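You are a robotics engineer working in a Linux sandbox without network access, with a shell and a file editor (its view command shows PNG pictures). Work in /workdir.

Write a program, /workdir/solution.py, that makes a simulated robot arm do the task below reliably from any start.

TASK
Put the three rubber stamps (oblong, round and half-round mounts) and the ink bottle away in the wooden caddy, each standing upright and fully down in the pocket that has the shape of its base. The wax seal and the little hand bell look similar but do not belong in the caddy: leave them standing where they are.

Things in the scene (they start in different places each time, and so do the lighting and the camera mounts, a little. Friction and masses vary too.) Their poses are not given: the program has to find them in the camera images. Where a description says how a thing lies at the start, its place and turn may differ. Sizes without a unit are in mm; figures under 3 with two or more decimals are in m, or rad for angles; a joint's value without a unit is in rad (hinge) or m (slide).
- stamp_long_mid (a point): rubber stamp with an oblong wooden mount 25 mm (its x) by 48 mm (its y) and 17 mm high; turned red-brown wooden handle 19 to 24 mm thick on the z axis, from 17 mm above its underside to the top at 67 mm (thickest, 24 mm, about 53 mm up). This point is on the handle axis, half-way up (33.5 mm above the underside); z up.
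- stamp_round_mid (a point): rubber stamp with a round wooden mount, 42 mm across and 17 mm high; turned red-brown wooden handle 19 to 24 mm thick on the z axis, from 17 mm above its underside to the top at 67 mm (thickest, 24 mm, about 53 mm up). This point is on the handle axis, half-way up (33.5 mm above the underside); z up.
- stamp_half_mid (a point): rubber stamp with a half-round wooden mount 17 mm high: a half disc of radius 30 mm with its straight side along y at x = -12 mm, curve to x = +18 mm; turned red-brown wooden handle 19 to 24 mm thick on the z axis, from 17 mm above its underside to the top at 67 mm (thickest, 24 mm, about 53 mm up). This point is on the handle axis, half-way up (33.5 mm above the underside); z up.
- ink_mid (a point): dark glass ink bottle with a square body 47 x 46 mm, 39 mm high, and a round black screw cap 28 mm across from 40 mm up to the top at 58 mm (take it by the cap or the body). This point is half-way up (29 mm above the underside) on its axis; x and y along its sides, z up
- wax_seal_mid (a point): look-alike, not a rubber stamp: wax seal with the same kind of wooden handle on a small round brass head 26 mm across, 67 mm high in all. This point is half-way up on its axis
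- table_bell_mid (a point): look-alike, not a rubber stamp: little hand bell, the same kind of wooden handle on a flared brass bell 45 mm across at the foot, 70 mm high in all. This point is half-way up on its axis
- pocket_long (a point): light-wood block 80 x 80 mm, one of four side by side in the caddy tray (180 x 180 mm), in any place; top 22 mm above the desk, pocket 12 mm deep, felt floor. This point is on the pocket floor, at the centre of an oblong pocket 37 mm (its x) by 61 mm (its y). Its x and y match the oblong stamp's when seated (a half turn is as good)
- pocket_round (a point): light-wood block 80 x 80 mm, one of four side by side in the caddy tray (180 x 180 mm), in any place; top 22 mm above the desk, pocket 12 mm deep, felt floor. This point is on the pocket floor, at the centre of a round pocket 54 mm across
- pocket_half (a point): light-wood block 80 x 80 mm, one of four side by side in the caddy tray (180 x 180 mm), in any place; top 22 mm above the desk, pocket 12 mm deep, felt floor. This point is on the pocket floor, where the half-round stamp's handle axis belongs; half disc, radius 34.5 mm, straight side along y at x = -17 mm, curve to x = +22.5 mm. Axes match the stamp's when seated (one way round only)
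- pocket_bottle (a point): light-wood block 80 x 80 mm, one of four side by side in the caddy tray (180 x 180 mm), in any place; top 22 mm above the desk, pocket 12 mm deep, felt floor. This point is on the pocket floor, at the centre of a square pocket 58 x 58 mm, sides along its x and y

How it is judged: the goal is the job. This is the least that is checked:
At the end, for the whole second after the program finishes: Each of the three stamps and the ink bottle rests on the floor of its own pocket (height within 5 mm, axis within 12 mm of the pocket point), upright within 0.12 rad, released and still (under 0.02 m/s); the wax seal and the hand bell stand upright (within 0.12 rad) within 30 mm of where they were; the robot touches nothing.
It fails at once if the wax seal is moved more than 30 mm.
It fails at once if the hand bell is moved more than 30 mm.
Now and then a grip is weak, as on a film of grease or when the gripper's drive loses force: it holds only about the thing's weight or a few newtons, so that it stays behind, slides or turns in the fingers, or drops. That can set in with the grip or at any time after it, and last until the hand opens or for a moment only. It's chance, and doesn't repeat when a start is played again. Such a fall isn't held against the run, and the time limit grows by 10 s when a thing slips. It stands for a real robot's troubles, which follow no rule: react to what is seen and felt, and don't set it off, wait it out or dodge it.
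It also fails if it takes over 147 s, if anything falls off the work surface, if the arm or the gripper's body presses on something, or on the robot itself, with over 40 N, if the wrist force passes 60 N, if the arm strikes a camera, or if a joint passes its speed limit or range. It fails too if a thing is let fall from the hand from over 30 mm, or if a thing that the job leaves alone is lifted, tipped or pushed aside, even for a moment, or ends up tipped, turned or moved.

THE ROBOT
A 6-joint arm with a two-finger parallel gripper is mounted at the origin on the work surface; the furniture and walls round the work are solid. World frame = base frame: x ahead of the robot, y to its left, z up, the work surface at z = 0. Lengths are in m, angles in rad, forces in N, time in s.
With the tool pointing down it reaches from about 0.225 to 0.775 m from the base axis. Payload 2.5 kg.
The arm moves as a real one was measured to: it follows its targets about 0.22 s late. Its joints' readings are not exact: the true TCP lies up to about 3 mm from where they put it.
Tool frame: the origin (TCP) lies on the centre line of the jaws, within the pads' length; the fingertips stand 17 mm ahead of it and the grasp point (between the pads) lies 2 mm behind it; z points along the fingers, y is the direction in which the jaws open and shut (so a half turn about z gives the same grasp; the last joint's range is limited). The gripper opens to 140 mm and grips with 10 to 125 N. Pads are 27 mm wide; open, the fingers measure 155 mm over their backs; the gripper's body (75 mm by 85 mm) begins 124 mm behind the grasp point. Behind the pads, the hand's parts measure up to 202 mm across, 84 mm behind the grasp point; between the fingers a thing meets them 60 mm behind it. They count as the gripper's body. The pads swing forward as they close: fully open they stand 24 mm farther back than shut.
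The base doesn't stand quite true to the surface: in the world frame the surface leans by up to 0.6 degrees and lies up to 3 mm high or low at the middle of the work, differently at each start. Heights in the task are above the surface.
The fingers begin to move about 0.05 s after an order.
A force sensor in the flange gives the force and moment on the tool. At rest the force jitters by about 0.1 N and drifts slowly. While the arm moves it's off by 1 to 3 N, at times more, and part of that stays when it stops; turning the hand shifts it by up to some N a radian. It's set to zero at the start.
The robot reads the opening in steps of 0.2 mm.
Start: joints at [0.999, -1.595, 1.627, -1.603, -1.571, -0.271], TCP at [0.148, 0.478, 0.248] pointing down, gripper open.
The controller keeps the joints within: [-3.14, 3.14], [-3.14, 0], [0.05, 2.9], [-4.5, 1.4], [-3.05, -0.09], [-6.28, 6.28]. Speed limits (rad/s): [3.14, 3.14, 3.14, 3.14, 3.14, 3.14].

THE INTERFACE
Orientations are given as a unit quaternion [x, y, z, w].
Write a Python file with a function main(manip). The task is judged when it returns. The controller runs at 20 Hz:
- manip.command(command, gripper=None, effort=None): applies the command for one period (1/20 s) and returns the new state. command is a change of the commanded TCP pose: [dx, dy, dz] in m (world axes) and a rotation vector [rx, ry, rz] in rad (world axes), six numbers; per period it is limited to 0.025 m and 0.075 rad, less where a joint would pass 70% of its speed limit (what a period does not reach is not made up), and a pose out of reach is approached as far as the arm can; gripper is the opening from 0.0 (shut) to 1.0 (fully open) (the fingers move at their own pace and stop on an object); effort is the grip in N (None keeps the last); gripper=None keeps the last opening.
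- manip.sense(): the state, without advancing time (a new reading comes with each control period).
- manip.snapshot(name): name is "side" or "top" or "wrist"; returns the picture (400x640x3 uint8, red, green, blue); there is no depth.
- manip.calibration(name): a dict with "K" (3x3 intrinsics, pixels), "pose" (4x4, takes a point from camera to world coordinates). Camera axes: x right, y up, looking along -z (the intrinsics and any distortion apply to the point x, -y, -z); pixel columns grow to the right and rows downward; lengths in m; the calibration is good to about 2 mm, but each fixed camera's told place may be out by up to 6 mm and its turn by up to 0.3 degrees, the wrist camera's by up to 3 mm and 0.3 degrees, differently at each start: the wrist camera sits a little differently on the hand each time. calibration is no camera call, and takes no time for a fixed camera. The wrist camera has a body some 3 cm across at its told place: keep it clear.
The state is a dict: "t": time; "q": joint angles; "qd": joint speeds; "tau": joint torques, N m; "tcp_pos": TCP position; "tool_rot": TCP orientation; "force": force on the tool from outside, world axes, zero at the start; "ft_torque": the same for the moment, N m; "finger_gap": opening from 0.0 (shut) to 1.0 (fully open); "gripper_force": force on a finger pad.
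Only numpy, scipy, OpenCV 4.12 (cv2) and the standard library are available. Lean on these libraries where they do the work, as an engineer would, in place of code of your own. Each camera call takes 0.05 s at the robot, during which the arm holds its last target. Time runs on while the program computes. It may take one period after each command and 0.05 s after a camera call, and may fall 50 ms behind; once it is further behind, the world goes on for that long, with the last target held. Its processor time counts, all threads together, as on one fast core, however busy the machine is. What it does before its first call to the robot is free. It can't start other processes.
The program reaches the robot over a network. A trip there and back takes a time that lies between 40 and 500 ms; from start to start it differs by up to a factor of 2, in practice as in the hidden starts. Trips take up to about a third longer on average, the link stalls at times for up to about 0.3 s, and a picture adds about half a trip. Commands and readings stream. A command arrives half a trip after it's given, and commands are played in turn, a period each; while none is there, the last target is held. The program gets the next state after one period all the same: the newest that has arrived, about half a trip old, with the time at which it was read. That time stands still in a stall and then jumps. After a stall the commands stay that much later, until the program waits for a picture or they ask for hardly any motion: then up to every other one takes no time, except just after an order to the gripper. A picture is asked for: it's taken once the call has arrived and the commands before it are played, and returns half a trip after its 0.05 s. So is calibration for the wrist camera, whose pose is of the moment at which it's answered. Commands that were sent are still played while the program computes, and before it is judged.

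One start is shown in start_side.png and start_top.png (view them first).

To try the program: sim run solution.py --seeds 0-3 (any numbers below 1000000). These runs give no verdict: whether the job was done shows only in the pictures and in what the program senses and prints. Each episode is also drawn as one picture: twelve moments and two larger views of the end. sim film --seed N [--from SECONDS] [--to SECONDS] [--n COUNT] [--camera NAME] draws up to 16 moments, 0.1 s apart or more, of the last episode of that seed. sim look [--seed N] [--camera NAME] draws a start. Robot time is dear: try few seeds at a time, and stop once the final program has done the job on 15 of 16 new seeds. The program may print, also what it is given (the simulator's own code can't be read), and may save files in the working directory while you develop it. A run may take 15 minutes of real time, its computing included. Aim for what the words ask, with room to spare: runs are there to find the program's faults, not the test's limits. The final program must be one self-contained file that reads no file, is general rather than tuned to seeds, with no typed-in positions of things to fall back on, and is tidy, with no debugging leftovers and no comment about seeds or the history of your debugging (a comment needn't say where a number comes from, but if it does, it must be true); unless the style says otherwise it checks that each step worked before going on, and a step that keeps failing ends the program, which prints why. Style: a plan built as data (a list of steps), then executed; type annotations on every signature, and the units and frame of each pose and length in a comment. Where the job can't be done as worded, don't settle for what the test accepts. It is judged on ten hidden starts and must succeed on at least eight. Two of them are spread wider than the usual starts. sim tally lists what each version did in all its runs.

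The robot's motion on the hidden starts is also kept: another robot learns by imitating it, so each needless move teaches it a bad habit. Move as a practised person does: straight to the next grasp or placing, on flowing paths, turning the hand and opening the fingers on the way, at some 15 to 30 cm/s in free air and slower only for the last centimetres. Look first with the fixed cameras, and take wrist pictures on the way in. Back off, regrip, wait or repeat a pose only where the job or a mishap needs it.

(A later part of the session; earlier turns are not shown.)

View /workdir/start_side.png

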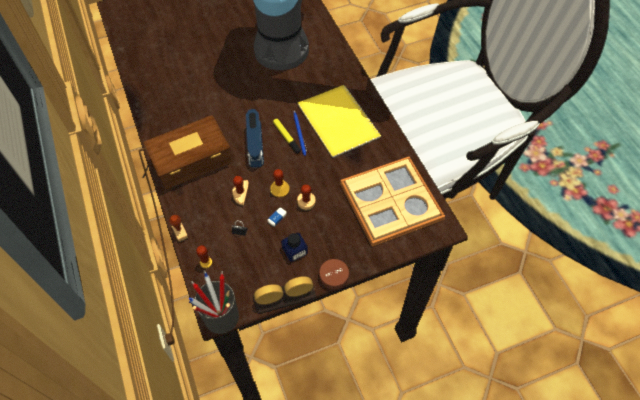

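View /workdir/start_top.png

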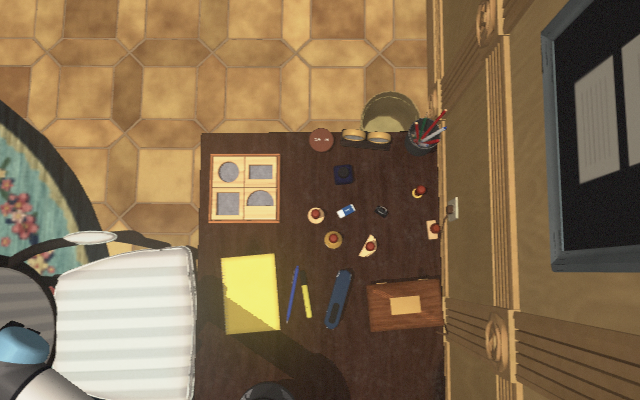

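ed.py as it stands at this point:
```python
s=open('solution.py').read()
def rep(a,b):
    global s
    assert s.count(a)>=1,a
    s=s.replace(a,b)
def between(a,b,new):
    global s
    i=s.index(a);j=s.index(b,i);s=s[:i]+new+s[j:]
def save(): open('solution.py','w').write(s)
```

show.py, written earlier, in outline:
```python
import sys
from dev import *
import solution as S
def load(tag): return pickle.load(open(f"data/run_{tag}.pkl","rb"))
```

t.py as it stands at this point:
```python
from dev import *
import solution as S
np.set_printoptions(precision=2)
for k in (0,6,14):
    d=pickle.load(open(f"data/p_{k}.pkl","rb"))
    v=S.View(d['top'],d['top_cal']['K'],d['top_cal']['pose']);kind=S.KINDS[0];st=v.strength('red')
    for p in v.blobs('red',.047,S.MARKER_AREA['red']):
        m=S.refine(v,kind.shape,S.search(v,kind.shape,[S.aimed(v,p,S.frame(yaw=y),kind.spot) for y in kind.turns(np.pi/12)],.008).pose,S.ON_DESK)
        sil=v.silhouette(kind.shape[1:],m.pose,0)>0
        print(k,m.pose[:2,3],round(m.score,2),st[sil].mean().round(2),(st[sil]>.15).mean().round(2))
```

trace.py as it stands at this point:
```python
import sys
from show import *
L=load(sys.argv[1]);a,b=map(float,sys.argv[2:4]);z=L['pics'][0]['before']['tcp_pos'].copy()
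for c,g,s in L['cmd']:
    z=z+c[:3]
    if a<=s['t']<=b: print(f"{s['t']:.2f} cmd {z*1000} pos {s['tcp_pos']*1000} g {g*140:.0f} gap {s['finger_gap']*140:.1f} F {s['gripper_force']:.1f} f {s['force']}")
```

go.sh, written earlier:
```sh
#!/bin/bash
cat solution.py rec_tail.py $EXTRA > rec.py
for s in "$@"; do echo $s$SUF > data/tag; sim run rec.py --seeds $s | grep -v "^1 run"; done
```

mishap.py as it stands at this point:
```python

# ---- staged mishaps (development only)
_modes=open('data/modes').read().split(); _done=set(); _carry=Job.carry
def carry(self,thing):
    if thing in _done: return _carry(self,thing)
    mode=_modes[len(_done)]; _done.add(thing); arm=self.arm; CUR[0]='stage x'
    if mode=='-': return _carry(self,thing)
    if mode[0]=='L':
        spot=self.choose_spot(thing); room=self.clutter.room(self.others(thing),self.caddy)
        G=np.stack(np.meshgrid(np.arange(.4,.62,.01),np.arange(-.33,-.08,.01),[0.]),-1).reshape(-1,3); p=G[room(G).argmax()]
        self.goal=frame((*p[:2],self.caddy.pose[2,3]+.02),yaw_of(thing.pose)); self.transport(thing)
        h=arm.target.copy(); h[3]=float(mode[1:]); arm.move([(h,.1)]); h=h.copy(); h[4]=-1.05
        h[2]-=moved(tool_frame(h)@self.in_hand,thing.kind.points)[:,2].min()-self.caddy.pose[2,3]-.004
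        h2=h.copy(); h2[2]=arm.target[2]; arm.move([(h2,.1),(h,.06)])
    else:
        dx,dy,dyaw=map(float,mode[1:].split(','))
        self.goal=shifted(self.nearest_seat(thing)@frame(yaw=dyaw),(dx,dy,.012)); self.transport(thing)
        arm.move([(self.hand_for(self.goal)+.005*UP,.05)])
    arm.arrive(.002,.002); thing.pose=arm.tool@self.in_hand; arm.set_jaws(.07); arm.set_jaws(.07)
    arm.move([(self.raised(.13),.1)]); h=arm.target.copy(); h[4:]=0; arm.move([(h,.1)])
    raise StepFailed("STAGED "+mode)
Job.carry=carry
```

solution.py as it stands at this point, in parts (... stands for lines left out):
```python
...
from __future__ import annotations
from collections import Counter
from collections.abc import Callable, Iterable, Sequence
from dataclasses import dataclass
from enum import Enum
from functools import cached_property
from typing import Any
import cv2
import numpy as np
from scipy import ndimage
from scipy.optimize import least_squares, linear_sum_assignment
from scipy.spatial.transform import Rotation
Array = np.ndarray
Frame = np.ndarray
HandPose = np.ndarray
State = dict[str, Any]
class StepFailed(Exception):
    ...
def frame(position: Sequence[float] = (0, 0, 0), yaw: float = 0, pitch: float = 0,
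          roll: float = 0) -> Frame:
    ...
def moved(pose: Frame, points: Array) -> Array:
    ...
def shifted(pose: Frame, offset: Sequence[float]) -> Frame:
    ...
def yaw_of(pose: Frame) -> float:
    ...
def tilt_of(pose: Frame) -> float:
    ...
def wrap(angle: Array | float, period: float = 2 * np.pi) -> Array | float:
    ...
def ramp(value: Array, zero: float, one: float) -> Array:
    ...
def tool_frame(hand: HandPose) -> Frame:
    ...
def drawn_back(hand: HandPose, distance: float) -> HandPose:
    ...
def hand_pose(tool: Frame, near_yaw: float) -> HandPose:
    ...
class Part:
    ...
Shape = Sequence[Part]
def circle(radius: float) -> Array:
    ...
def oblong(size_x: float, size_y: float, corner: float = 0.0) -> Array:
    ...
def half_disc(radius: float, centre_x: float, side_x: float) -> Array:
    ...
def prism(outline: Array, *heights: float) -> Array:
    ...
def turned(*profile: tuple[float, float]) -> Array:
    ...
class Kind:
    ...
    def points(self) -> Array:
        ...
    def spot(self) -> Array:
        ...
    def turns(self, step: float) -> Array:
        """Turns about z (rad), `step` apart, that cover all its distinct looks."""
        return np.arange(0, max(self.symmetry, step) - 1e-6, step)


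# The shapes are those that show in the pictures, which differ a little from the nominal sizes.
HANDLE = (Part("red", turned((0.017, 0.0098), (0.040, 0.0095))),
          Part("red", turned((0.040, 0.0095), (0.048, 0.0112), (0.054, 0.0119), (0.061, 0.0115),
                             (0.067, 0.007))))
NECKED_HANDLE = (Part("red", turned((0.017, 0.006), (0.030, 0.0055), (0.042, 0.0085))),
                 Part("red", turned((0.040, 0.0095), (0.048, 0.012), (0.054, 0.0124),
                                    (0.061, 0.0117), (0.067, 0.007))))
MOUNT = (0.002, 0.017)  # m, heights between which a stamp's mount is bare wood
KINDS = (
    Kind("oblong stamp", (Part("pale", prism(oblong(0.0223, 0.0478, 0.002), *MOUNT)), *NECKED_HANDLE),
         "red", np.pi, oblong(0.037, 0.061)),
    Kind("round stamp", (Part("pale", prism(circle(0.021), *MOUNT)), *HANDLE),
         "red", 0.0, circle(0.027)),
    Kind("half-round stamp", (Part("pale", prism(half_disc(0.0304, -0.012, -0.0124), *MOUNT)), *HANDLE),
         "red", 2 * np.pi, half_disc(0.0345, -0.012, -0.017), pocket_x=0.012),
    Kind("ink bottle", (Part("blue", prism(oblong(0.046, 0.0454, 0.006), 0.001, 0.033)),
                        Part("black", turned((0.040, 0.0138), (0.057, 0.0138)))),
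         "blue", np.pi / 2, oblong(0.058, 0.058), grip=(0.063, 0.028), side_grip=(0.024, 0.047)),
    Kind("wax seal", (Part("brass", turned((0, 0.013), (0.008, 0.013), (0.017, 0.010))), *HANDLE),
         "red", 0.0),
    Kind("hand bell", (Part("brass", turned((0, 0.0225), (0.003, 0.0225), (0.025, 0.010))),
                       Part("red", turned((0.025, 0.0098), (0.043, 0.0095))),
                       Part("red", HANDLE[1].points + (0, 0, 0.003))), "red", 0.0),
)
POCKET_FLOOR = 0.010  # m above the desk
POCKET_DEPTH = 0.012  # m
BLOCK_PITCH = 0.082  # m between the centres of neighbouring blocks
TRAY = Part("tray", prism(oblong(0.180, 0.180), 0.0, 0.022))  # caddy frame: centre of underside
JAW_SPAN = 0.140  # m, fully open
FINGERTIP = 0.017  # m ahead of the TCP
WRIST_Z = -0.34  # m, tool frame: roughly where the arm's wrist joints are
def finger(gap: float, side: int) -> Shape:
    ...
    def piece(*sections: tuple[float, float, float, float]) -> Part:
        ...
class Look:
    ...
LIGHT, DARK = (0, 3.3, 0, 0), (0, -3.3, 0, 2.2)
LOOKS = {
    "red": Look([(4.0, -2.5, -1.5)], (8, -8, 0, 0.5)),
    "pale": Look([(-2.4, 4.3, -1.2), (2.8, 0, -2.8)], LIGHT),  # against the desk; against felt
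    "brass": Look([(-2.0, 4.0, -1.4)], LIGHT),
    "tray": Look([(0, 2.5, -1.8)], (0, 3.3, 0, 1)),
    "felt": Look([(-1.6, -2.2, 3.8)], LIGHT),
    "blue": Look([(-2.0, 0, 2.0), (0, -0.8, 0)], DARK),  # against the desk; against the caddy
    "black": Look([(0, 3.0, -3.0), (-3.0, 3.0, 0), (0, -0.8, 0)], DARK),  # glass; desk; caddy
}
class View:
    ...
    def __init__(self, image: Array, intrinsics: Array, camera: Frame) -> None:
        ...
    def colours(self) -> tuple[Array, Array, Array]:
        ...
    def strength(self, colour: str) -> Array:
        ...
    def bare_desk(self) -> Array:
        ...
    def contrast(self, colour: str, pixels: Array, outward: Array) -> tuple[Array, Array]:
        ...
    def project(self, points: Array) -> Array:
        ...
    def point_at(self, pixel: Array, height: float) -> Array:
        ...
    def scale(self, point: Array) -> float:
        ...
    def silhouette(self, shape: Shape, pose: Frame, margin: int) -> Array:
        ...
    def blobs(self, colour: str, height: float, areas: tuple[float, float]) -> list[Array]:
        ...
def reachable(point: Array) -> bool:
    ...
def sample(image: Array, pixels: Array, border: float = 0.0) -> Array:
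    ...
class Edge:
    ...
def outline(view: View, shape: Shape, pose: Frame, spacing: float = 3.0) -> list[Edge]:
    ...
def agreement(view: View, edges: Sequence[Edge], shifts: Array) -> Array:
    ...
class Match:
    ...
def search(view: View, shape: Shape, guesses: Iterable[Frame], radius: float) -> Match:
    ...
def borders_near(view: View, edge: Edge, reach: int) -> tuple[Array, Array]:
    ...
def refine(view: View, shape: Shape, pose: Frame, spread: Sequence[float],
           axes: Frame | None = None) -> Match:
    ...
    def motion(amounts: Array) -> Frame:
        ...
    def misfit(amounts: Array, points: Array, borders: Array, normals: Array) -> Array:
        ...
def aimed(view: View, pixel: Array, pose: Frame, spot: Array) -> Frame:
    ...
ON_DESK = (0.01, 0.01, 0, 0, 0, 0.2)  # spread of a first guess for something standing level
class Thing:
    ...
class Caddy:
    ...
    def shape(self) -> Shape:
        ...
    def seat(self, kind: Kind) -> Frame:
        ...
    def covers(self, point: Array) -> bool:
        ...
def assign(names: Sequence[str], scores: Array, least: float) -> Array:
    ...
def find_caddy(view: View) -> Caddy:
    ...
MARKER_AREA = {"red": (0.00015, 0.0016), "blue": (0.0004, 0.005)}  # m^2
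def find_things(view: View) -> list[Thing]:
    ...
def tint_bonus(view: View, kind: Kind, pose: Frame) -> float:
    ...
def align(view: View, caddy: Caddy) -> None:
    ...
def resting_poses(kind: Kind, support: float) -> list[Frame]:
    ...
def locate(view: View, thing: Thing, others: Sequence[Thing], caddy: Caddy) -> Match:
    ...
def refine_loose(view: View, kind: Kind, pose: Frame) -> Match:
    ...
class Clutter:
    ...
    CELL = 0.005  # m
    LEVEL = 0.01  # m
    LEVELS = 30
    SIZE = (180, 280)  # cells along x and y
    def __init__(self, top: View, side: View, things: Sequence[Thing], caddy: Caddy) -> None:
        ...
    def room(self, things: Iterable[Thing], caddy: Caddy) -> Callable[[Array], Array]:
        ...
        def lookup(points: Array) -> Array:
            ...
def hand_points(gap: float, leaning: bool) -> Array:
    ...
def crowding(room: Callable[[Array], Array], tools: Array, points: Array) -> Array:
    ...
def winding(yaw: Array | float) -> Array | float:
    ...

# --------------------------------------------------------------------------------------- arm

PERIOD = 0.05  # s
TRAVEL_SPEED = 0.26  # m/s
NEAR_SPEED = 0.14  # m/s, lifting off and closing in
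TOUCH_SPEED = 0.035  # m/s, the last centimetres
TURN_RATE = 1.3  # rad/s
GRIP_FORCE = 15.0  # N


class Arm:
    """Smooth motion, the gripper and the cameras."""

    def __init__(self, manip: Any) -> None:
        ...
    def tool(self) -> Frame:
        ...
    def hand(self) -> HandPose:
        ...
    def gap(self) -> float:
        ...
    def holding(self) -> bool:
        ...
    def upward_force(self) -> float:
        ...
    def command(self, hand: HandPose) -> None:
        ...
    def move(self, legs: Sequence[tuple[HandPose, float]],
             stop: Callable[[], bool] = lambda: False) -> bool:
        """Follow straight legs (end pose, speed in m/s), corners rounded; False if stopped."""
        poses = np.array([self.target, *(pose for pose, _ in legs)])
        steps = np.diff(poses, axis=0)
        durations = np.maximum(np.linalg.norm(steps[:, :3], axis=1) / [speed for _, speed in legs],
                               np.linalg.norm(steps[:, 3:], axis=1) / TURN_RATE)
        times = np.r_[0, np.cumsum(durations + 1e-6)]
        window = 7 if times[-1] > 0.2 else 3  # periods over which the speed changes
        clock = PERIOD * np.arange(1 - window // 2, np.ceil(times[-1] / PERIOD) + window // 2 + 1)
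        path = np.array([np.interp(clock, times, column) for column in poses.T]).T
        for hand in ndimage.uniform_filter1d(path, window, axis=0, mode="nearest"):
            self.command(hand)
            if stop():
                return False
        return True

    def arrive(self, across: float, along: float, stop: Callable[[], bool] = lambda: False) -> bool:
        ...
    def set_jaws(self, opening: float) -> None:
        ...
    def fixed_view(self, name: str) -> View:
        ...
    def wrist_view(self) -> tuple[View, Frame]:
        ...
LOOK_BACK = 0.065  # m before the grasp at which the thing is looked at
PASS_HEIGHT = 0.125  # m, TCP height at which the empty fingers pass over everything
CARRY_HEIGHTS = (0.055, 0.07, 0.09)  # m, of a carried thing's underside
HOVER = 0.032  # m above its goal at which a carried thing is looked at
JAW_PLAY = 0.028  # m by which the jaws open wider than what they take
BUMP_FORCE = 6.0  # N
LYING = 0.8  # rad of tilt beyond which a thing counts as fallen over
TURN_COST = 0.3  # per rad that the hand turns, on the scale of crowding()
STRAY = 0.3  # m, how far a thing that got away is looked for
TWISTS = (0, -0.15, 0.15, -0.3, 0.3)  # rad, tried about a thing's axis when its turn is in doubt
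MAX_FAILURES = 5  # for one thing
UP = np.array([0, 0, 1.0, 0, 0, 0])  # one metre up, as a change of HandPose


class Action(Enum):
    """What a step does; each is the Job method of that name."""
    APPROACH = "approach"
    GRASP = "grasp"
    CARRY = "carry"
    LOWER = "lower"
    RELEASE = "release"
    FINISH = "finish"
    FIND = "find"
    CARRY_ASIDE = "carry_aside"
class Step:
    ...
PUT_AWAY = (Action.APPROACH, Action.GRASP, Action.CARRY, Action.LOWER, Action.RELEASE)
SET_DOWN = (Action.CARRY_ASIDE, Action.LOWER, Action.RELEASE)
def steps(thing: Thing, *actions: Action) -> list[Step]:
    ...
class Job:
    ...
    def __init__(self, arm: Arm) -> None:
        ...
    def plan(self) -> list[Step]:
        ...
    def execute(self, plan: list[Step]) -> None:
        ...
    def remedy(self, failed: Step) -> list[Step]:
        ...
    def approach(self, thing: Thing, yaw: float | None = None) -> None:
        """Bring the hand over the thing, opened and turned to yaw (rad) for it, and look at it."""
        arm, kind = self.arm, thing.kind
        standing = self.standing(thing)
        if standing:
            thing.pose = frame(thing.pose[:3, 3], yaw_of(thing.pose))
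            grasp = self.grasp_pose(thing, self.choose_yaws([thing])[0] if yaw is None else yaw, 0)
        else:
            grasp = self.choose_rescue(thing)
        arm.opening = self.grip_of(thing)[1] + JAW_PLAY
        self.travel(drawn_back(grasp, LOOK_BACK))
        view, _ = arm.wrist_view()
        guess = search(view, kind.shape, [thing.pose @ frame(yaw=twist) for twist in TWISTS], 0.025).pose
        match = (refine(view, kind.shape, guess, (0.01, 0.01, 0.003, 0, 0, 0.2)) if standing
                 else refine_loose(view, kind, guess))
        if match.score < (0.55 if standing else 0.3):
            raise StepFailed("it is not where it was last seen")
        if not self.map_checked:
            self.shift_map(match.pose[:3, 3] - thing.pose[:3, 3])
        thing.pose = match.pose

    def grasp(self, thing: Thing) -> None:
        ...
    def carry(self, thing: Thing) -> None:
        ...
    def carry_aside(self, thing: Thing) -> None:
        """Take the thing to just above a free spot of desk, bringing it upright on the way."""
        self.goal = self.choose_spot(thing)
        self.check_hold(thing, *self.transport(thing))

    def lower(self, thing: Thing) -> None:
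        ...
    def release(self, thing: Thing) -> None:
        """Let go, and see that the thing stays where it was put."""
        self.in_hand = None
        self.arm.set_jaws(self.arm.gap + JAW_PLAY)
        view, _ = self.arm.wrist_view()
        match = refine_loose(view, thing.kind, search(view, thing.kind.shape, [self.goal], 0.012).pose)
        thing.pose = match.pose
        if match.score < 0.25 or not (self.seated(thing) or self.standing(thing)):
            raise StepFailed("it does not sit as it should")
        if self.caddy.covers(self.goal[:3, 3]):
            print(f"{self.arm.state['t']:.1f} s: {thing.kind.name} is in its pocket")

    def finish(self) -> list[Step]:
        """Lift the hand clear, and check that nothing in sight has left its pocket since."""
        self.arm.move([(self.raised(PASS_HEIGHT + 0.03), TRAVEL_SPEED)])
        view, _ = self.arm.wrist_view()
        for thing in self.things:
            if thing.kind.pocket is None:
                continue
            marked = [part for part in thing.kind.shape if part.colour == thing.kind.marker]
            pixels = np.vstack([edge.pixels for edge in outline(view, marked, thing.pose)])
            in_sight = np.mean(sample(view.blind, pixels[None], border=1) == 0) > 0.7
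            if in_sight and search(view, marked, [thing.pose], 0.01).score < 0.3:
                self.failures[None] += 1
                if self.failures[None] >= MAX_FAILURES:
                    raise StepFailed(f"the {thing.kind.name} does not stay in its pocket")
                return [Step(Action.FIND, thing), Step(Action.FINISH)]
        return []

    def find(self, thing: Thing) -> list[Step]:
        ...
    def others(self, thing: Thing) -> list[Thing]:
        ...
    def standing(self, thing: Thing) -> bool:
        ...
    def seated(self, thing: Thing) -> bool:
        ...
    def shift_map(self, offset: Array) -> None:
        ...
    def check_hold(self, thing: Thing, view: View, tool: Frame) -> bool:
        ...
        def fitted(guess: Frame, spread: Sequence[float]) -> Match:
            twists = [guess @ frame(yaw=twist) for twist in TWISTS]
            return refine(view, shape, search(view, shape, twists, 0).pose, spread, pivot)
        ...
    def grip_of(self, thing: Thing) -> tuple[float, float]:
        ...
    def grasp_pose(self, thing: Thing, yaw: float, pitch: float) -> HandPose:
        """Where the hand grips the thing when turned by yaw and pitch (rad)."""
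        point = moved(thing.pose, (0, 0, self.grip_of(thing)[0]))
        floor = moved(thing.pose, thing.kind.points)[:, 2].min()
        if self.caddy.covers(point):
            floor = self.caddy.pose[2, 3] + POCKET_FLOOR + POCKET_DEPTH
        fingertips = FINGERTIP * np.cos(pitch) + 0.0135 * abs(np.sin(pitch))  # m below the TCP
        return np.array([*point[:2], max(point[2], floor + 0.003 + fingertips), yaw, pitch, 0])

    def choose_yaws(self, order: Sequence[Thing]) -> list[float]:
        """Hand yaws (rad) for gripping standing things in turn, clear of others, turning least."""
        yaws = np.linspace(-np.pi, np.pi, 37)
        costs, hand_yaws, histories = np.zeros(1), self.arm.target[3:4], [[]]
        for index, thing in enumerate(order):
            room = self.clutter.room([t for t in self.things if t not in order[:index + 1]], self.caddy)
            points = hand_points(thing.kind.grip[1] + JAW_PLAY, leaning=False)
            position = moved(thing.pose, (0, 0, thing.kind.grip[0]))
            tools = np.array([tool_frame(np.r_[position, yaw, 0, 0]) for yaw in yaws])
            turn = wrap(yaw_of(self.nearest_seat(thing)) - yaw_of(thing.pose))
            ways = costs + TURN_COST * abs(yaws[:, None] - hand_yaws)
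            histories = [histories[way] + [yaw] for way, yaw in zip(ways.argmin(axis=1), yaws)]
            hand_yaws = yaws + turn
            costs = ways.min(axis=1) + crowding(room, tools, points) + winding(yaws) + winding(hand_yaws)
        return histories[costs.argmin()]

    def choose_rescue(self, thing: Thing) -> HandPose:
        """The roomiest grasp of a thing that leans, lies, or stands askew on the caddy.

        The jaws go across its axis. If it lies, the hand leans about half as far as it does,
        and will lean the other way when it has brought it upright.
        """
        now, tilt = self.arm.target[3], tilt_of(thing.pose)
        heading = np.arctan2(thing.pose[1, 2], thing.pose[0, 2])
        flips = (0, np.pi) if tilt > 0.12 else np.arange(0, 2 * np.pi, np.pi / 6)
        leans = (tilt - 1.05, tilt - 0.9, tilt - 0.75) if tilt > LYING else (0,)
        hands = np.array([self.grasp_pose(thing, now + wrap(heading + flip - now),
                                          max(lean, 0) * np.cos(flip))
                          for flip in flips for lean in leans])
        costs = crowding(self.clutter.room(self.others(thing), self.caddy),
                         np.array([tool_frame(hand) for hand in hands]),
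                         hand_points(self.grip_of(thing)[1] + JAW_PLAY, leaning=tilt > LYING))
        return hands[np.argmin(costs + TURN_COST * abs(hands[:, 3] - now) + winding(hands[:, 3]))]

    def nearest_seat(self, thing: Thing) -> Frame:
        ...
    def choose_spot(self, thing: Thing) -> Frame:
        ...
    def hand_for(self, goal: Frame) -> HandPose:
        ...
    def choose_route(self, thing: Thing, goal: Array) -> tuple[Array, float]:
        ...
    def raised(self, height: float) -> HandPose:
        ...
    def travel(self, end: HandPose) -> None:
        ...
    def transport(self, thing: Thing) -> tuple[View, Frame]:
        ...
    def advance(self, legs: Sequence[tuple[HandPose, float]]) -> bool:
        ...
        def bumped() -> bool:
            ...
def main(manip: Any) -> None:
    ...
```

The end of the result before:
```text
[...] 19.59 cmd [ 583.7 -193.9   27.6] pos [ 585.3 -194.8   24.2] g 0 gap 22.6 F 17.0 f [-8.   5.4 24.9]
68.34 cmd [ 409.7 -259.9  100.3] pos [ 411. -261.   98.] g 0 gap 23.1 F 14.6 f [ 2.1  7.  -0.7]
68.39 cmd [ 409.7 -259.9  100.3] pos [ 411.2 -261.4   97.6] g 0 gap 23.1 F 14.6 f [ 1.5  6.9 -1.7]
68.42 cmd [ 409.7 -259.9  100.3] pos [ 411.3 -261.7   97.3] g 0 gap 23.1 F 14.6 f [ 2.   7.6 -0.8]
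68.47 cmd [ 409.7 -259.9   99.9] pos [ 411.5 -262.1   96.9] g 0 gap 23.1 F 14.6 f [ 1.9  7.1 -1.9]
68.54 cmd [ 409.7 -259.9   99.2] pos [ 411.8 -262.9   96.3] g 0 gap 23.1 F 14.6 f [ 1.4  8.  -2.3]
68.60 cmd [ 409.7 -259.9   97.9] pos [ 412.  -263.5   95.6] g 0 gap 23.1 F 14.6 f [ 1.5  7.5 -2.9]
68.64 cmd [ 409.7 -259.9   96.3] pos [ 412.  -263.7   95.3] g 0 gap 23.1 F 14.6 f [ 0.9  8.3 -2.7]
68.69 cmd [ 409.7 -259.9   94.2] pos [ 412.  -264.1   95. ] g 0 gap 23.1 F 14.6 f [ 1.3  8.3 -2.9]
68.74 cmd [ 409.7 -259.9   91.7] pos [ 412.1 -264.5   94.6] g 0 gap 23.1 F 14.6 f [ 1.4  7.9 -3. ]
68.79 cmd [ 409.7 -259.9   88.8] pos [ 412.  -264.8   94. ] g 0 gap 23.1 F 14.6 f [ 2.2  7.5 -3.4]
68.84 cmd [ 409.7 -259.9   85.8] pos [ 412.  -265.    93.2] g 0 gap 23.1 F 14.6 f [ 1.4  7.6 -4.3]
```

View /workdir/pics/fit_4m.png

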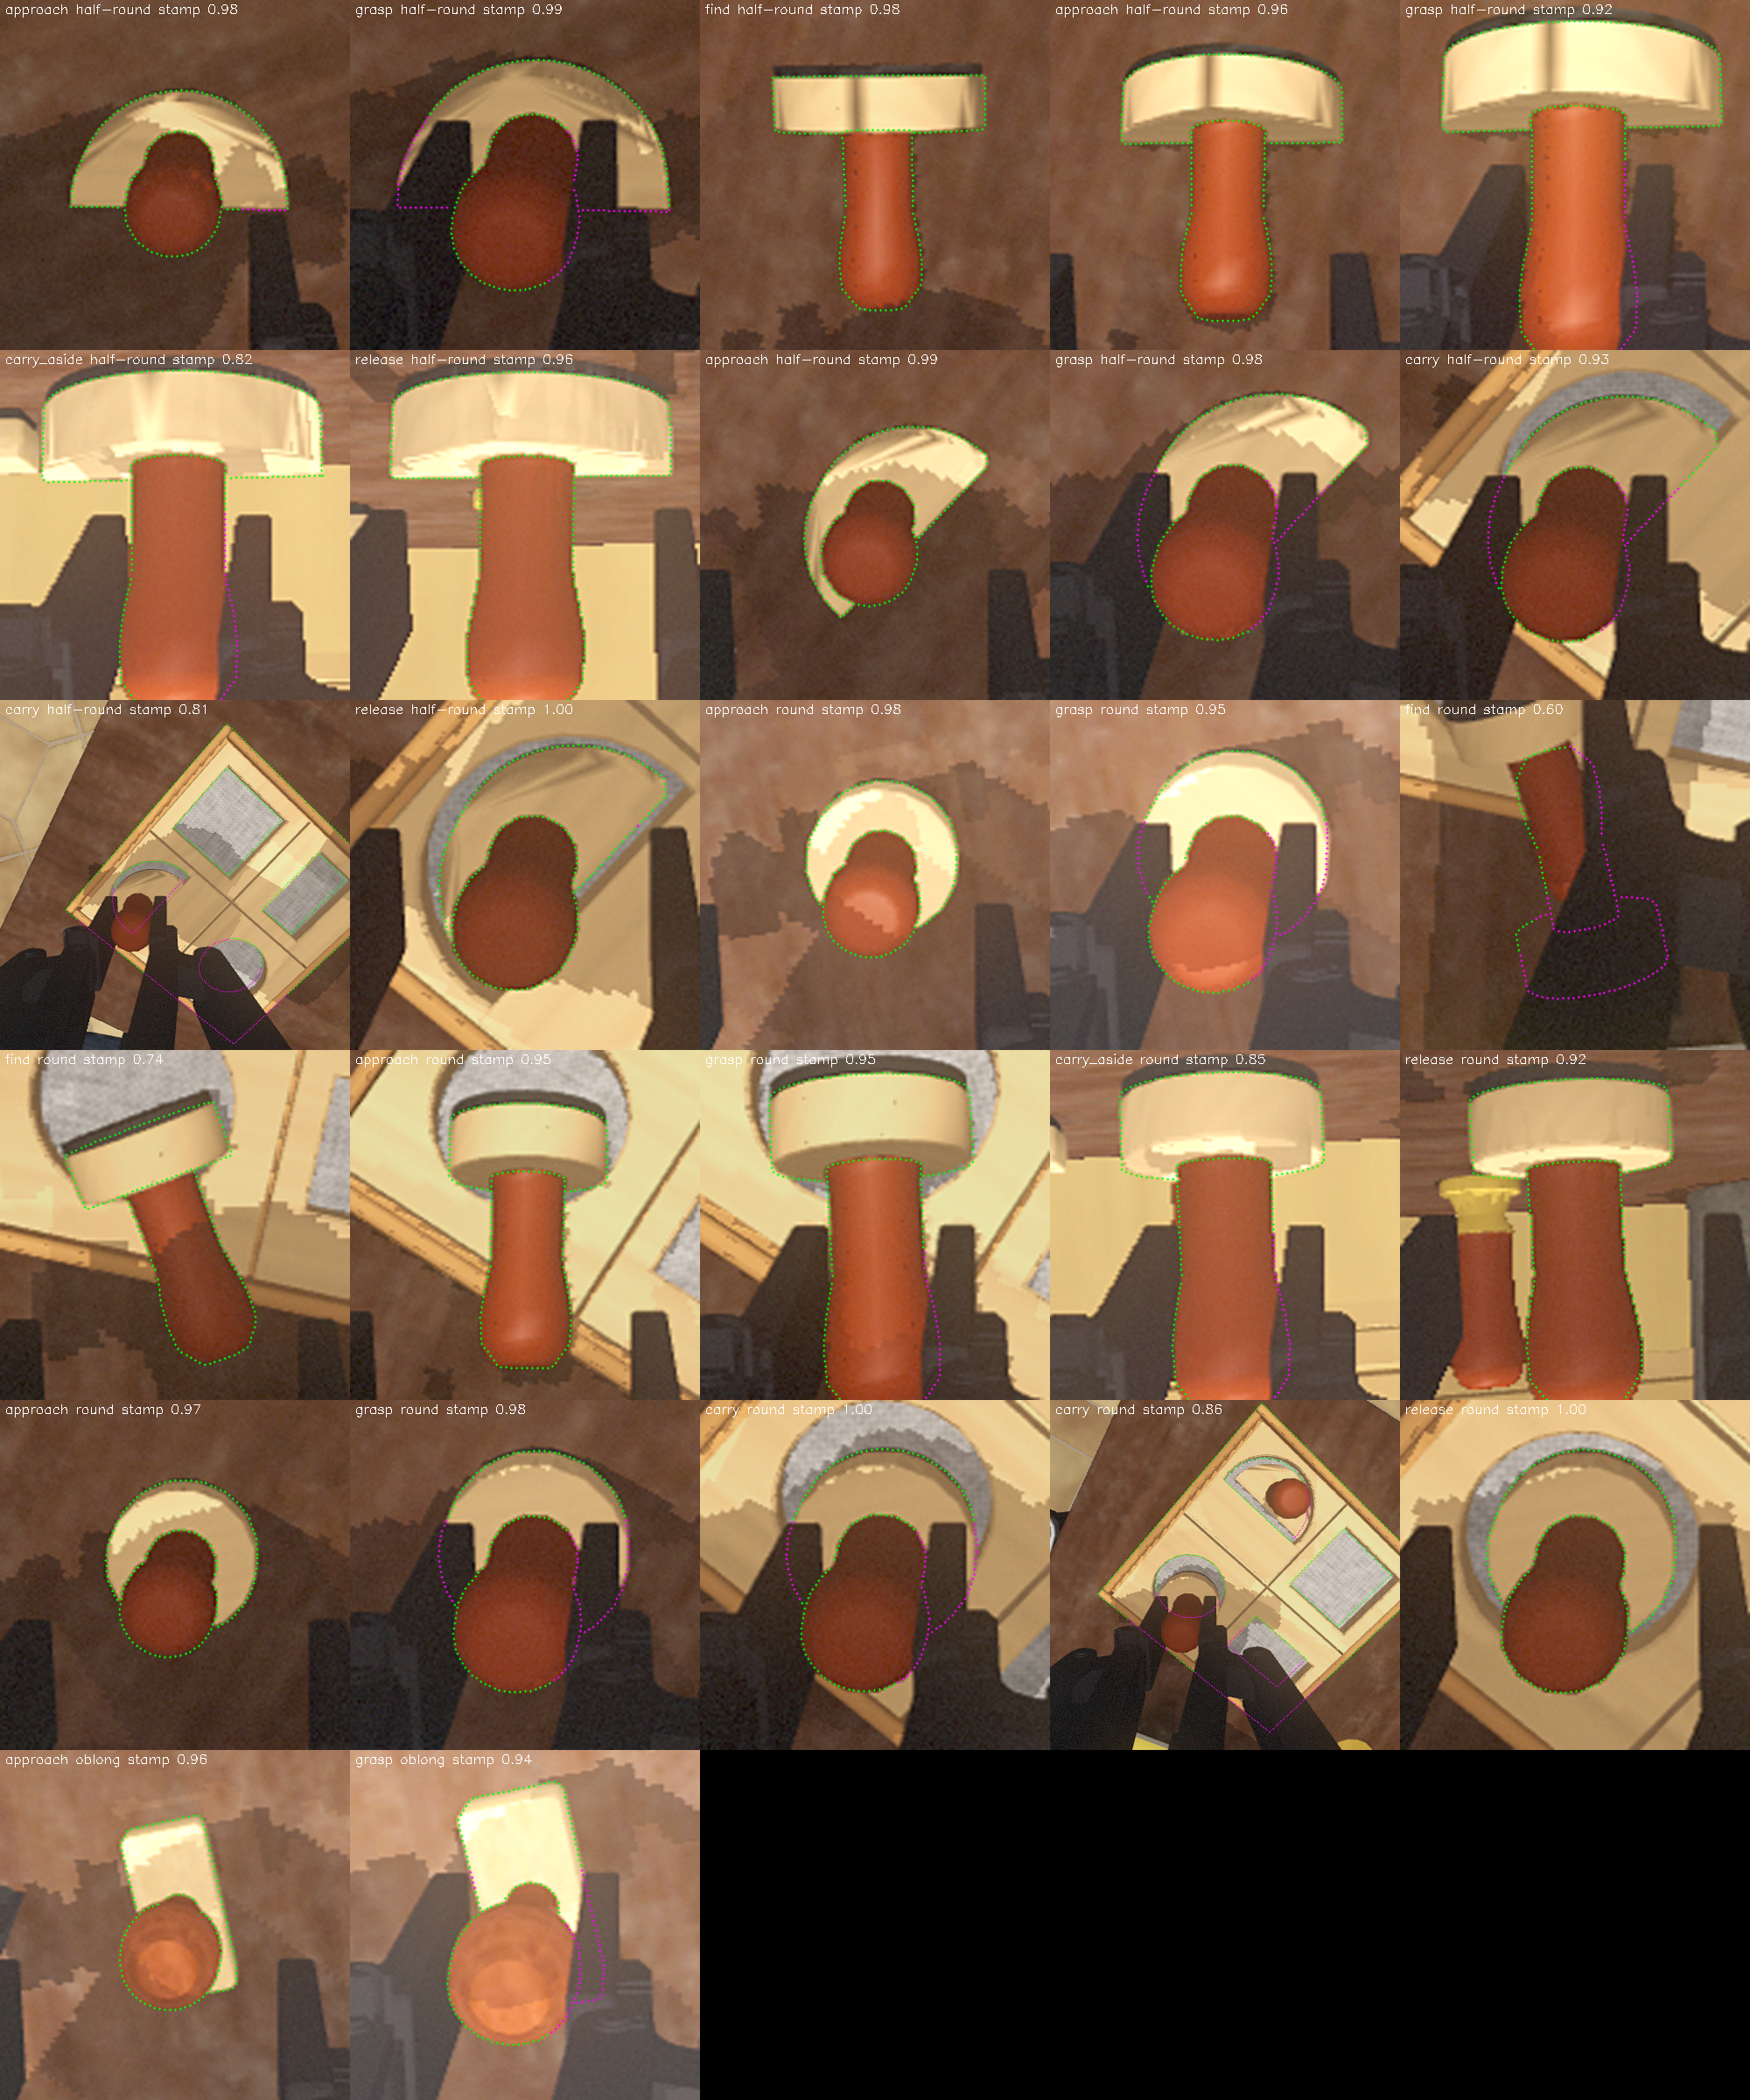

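```bash
cd /workdir; python3 - <<'E'
from ed import *
rep("np.linalg.norm(steps[:, 3:], axis=1) / TURN_RATE)","np.linalg.norm(steps[:, 3:] / TURN_RATES, axis=1))")
rep("TURN_RATE = 1.3  # rad/s","TURN_RATES = (1.3, 0.7, 0.7)  # rad/s in yaw, pitch and roll")
rep('''        view, _ = self.arm.wrist_view()
        match = refine_loose(''','''        view, _ = self.arm.wrist_view()
        self.arm.target = self.arm.hand  # at rest and free: forget any motion that was cut short
        match = refine_loose(''')
between("        if self.caddy.covers(point):\n            floor","    def choose_yaws",'''        jaws = frame(point, yaw)
        if any(self.caddy.covers(moved(jaws, (0, across, 0))) for across in (-0.032, 0, 0.032)):
            floor = self.caddy.pose[2, 3] + POCKET_FLOOR + POCKET_DEPTH
        fingertips = FINGERTIP * np.cos(pitch) + 0.0135 * abs(np.sin(pitch))  # m below the TCP
        return np.array([*point[:2], max(point[2], floor + 0.005 + fingertips), yaw, pitch, 0])

''')
rep("        return hands[np.argmin(costs + TURN_COST * abs(hands[:, 3] - now) + winding(hands[:, 3]))]",
"        costs += TURN_COST * abs(hands[:, 3] - now) + winding(hands[:, 3]) - 8 * abs(hands[:, 4])\n        return hands[costs.argmin()]")
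rep("TWISTS = (0, -0.15, 0.15, -0.3, 0.3)  # rad, tried about a thing's axis when its turn is in doubt\n","")
rep('''        return np.arange(0, max(self.symmetry, step) - 1e-6, step)
''','''        return np.arange(0, max(self.symmetry, step) - 1e-6, step)

    def twists(self, pose: Frame) -> list[Frame]:
        """The pose, and the same turned a little either way about its axis if that shows."""
        angles = (0, -0.15, 0.15, -0.3, 0.3) if self.symmetry else (0,)
        return [pose @ frame(yaw=angle) for angle in angles]
''')
rep("[thing.pose @ frame(yaw=twist) for twist in TWISTS]","kind.twists(thing.pose)")
rep('''            twists = [guess @ frame(yaw=twist) for twist in TWISTS]
            return refine(view, shape, search(view, shape, twists, 0).pose, spread, pivot)''','''            guess = search(view, shape, thing.kind.twists(guess), 0).pose
            return refine(view, shape, guess, spread, pivot)''')
rep('''        self.check_hold(thing, *self.transport(thing))
''','''        self.check_hold(thing, *self.transport(thing))
        self.goal = frame(self.goal[:3, 3], yaw_of(thing.pose))
''')
save()
E
sed -i 's/np.arange(.4,.62,.01),np.arange(-.33,-.08,.01)/np.arange(.55,.59,.01),np.arange(-.27,-.08,.01)/' mishap.py
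echo "L0.2 R0.009,0.004,0 R-0.008,0.006,0.4 L0.4" > data/modes; EXTRA=mishap.py SUF=m ./go.sh 3; python3 show.py 3m | cut -c1-200
```

```text
seed 3: stopped at 91.78 s: the force at the wrist passed 60 N (91.78 s, 4.77 s of it while the program computed)
  peaks (forces smoothed over 0.04 s; joint_speed as a share of its limit): {'wrist_N': 60.82, 'joint_speed': 0.49}
  printed:
    15.5 s: carry ink bottle: STAGED L0.2
    22.6 s: carry_aside ink bottle: it slipped out of the fingers
    40.6 s: ink bottle is in its pocket
    49.5 s: carry round stamp: STAGED R0.009,0.004,0
    69.5 s: round stamp is in its pocket
    78.7 s: carry half-round stamp: STAGED R-0.008,0.006,0.4
    84.4 s: approach half-round stamp: it is not where it was last seen
seed 3 drawn, picture: /workdir/pics/film_30_3.png
== 3m
  0.5-  5.2 approach ink bot [ 548.7 -133.2  128.1] [40.  0.  0.] gap 56.0 F 0 fz -0.8 | obj [ 549.8 -128.3   -1.3] yaw 12 tilt 0.0 sc 0.98
  5.2-  6.8 grasp ink bottle [ 549.8 -128.4   62. ] [40. -0. -0.] gap 25.4 F 16 fz 4.2 | obj [ 549.5 -128.5   -1.1] yaw 12 tilt 0.4 inhand [-0.4 -0.1 63.2] 27.6 sc 1.00
 15.5- 17.4 find ink bottle  [590.3 -87.1 125.1] [11.5  0.   0. ] gap 56.0 F 0 fz -0.4 | obj [613.3 -82.1  24.2] yaw -2 tilt 95.1 sc 0.79 0.45 0.79 0.42 0.74 0.56 0.46 0.68
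 17.4- 19.8 approach ink bot [546.3 -97.5  73.4] [ 12.9 -43.5   0. ] gap 75.0 F 0 fz 0.8 | obj [615.3 -82.8  19. ] yaw -99 tilt 89.1 sc 0.95
 19.8- 21.5 grasp ink bottle [592.  -88.1  22.2] [ 12.9 -43.5  -0. ] gap 44.8 F 17 fz 3.0 | obj [615.1 -83.7  18.2] yaw -116 tilt 88.0 inhand [14.3  0.9 19.1] 176.4 sc 0.96
 21.5- 22.6 carry_aside ink  [592.3 -88.4  79.2] [ 13.  -43.5   0. ] gap 0.8 F 0 fz 0.6 | obj [615.5 -83.9  75.1] yaw -117 tilt 87.9 inhand [14.3  0.9 19.1] 176.4 sc 
 22.6- 23.3 find ink bottle  [582.9 -92.4 124.3] [ 19.7 -38.6  -0. ] gap 56.0 F 0 fz 0.2 | obj [615.3 -83.8  19.8] yaw -130 tilt 88.3 sc 0.93 0.53 0.40 0.93
 23.3- 24.8 approach ink bot [ 547.4 -101.9   70.7] [ 14.9 -45.3   0. ] gap 75.0 F 0 fz 0.5 | obj [616.5 -83.7  18.2] yaw -104 tilt 88.8 sc 0.95
 24.8- 26.5 grasp ink bottle [593.3 -89.6  21.4] [ 14.9 -45.4  -0. ] gap 44.8 F 18 fz 2.2 | obj [616. -84.  18.] yaw -126 tilt 88.2 inhand [14.1  0.5 19.1] 178.1 sc 0.95
 26.5- 31.1 carry_aside ink  [ 590.9 -108.    55.5] [133.9  42.8   0. ] gap 44.6 F 16 fz -3.3 | obj [ 594.4 -111.2   34.6] yaw -43 tilt 1.1 inhand [12.7  0.3 20.7] 176.4 sc 0.95
 31.1- 32.2 lower ink bottle [ 589.9 -106.5   29. ] [133.2  42.1   0. ] gap 44.6 F 16 fz -3.3 | obj [ 593.1 -109.5    5.1] yaw -44 tilt 0.8 off [-0.1  0.1  6.4] sc 
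 32.2- 32.6 release ink bott [ 590.  -106.6   24.7] [133.1  42.1   0. ] gap 72.7 F 0 fz -1.3 | obj [ 593.6 -109.8   -0.8] yaw -45 tilt 3.2 off [ 0.4 -0.3  0.5] sc 0.87
 32.6- 35.0 approach ink bot [ 593.5 -109.8  127.7] [130.    0.2   0. ] gap 56.0 F 0 fz -0.6 | obj [ 589.5 -107.8   -2. ] yaw -47 tilt 0.0 sc 0.98
 35.0- 36.6 grasp ink bottle [ 589.6 -107.8   61.1] [130.   0.  -0.] gap 25.6 F 16 fz 3.1 | obj [ 590.4 -108.2   -1.8] yaw -48 tilt 1.0 inhand [-0.9  0.4 63.1] 178.3 sc 0.97
 36.6- 39.0 carry ink bottle [575.6  91.7 103.7] [90.8 -0.   0. ] gap 25.6 F 15 fz -2.1 | obj [576.   89.8  40.6] yaw -88 tilt 1.3 inhand [-1.3  0.4 63.5] 178.5 sc 0.99 0.70
 39.0- 40.1 lower ink bottle [576.5  92.1  76.4] [91.2 -0.   0. ] gap 25.6 F 15 fz -1.9 | obj [576.9  90.8  12.9] yaw -87 tilt 1.3 off [-0.2  0.   6.3] sc 
 40.1- 40.6 release ink bott [576.6  92.1  72.1] [91.2  0.  -0. ] gap 53.6 F 0 fz -0.1 | obj [577.1  90.6   6.6] yaw -86 tilt 1.1 off [ 0.  -0.2  0. ] sc 0.99
 40.6- 43.0 approach round s [ 424.2 -175.6  116.9] [20.1  0.   0. ] gap 51.9 F 0 fz -0.6 | obj [ 423.9 -176.1   -1.9] yaw -0 tilt 0.0 sc 1.00
 43.0- 44.7 grasp round stam [ 424.  -176.2   51.2] [20. -0. -0.] gap 22.0 F 15 fz 3.3 | obj [ 423.9 -176.5   -1.3] yaw -0 tilt 0.2 inhand [-0.1  0.2 52.6] 20.2 sc 1.00
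 49.5- 51.3 find round stamp [524.  -12.3 125.2] [20.  0. -0.] gap 51.9 F 0 fz -0.5 | obj [575.    8.3  25.8] yaw -139 tilt 84.8 sc 0.63 0.59 0.45 0.45 0.47 0.46 0.44 0.60 0.83 0.83 0.42 0.49 
 51.3- 53.6 approach round s [489.  -27.6  94.7] [ 22.6 -41.8   0. ] gap 51.9 F 0 fz 0.9 | obj [578.7   8.7  27.4] yaw -53 tilt 91.0 sc 0.89
 53.6- 55.3 grasp round stam [532.4 -10.3  45. ] [ 22.7 -41.9  -0. ] gap 21.7 F 15 fz 1.7 | obj [578.    8.1  26.9] yaw -77 tilt 89.6 inhand [24.6  0.6 46.4] 175.8 sc 0.94
 55.3- 59.5 carry_aside roun [ 408.8 -123.3   79.2] [20.9 47.7  0. ] gap 21.7 F 15 fz -1.9 | obj [ 392.6 -130.    32.7] yaw -156 tilt 1.1 inhand [24.8  0.5 46.3] 175.7 sc 0.99
 59.5- 60.5 lower round stam [ 408.6 -123.1   52.7] [22.1 47.8  0. ] gap 21.7 F 15 fz -1.4 | obj [ 392.4 -130.2    3.2] yaw -155 tilt 1.1 off [-0.   0.   6.9] sc 
 60.5- 61.0 release round st [ 408.6 -123.1   47.9] [22.1 47.8  0. ] gap 49.8 F 0 fz -1.0 | obj [ 393.9 -129.5   -2.3] yaw -156 tilt 4.2 off [1.5 0.7 1.3] sc 0.99
 61.0- 63.8 approach round s [ 394.  -129.5  117.2] [79.8  0.2  0. ] gap 51.9 F 0 fz -0.3 | obj [ 394.9 -131.    -3.1] yaw -155 tilt 0.0 sc 0.99
 63.8- 65.4 grasp round stam [ 395.  -131.1   50. ] [80.  0. -0.] gap 22.0 F 14 fz 6.1 | obj [ 395.3 -131.    -2.5] yaw -155 tilt 0.2 inhand [ 0.1  0.4 52.6] -124.7 sc 1.00
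 65.4- 67.9 carry round stam [580.5   8.9  90.8] [80. -0.  0.] gap 22.0 F 15 fz -1.2 | obj [580.3   8.1  38.8] yaw -156 tilt 0.2 inhand [-0.1  0.5 52.7] -124.3 sc 1.00 0.74
 67.9- 69.0 lower round stam [579.4   9.   66.5] [80. -0.  0.] gap 22.0 F 15 fz -0.8 | obj [579.8   8.8  13.9] yaw -156 tilt 0.2 off [-0.   0.   6.3] sc 
 69.0- 69.5 release round st [579.4   8.9  62.2] [80. -0.  0.] gap 50.1 F 0 fz -0.1 | obj [579.7   8.3   6.7] yaw -156 tilt 0.9 off [-0.2 -0.5 -0.9] sc 0.97
 69.5- 71.6 approach half-ro [ 589.6 -202.5  117. ] [40.1  0.   0. ] gap 51.9 F 0 fz 0.1 | obj [ 589.1 -202.3   -1.3] yaw 99 tilt 0.0 sc 0.97
 71.6- 73.3 grasp half-round [ 589.2 -202.4   52. ] [40. -0. -0.] gap 22.3 F 15 fz 3.1 | obj [ 589.5 -202.7   -0.6] yaw 99 tilt 0.5 inhand [ 0.1  0.4 52.7] -59.4 sc 1.00
 78.7- 80.7 find half-round  [540.1 107.6 125.2] [-33.7   0.   -0. ] gap 51.9 F 0 fz -0.7 | obj [498.1  82.   53.1] yaw 122 tilt 100.6 sc 0.67 0.83 0.68 0.67 0.70 0.63 0.67 0.69 0.64 0.69 0.67 0.56 
 80.7- 84.4 approach half-ro [577.8 126.4  95.7] [-150.9  -40.4   -0. ] gap 51.9 F 0 fz 1.0 | obj [498.1  82.   53.1] yaw 122 tilt 100.6 sc 0.26
 84.4- 88.9 find half-round  [536.3 104.4 125.4] [-150.9   -0.1   -0. ] gap 51.9 F 0 fz -0.2 | obj [498.5  93.2  40.3] yaw -76 tilt 85.8 sc 0.41 0.31 0.49 0.48 0.44 0.43 0.35 0.33 0.52 0.46 0.52 0.41 
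 88.9- 91.0 approach half-ro [574.1 111.7 106.4] [-166.2  -25.5   -0. ] gap 51.9 F 0 fz -0.0 | obj [493.6  94.4  39.3] yaw -79 tilt 85.0 sc 0.47
 91.0- 91.5 grasp half-round [571.7 111.   99.6] [-166.3  -25.6    0. ] gap 51.9 F 0 fz 1.0 | obj [493.6  94.4  39.3] yaw -79 tilt 85.0 sc
```

```bash
cd /workdir; cat > t.py <<'E'
from show import *
L=load('3m');I=[]
for i,p in enumerate(L['pics']):
    if p['before']['t']>78:
        fs=[f for f in L['fits'] if f['pic']==i]
        v=S.View(p['im'],p['K'],p['cam']);it=[]
        if fs: f=max(fs,key=lambda f:f['score']);_,v=view(L,f);it=[([S.Part(*x) for x in f['shape']],f['pose'])]
        c=v.project(np.array([.51,.09,.03]))
        I.append(draw(S,p['im'],v,it,c,(200,200),2.4) if p['name']=='wrist' else draw(S,p['im'],v,it,c,(80,80),6))
grid(I,4,'pics/z.png')
E
python3 t.py; python3 trace.py 3m 91 93 | cut -c1-120
```

View /workdir/pics/z.png

```text
91.08 cmd [573.8 111.6 103.2] pos [574.2 111.7 105.6] g 52 gap 51.9 F 0.0 f [-2.8 -0.9  0.1]
91.13 cmd [572.8 111.3 101.5] pos [574.2 111.7 105. ] g 52 gap 51.9 F 0.0 f [-2.7 -0.9 -0.1]
91.17 cmd [571.2 110.9  98.9] pos [574.2 111.7 104.7] g 52 gap 51.9 F 0.0 f [-3.1 -0.9  0.4]
91.22 cmd [569.2 110.3  95.5] pos [574.3 111.7 104.4] g 52 gap 51.9 F 0.0 f [-2.8 -1.1  0.4]
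91.28 cmd [566.6 109.6  91.3] pos [574.2 111.7 104.2] g 52 gap 51.9 F 0.0 f [-2.8 -1.1  0.6]
91.33 cmd [563.7 108.8  86.4] pos [574.  111.6 103.6] g 52 gap 51.9 F 0.0 f [-3.2 -1.   0.7]
91.38 cmd [560.5 107.9  80.8] pos [573.4 111.5 102.6] g 52 gap 51.9 F 0.0 f [-2.5 -1.2  0.7]
91.43 cmd [557.5 107.1  75.5] pos [572.6 111.3 101.2] g 52 gap 51.9 F 0.0 f [-2.7 -0.7  1. ]
91.47 cmd [554.7 106.4  70.3] pos [571.7 111.   99.6] g 52 gap 51.9 F 0.0 f [-2.4 -1.   1. ]
91.47 cmd [552.1 105.7  65.4] pos [571.7 111.   99.6] g 52 gap 51.9 F 0.0 f [-2.4 -1.   1. ]
91.47 cmd [549.7 105.1  60.7] pos [571.7 111.   99.6] g 52 gap 51.9 F 0.0 f [-2.4 -1.   1. ]
91.47 cmd [547.8 104.6  56.6] pos [571.7 111.   99.6] g 52 gap 51.9 F 0.0 f [-2.4 -1.   1. ]
91.47 cmd [546.2 104.2  53.1] pos [571.7 111.   99.6] g 52 gap 51.9 F 0.0 f [-2.4 -1.   1. ]
```

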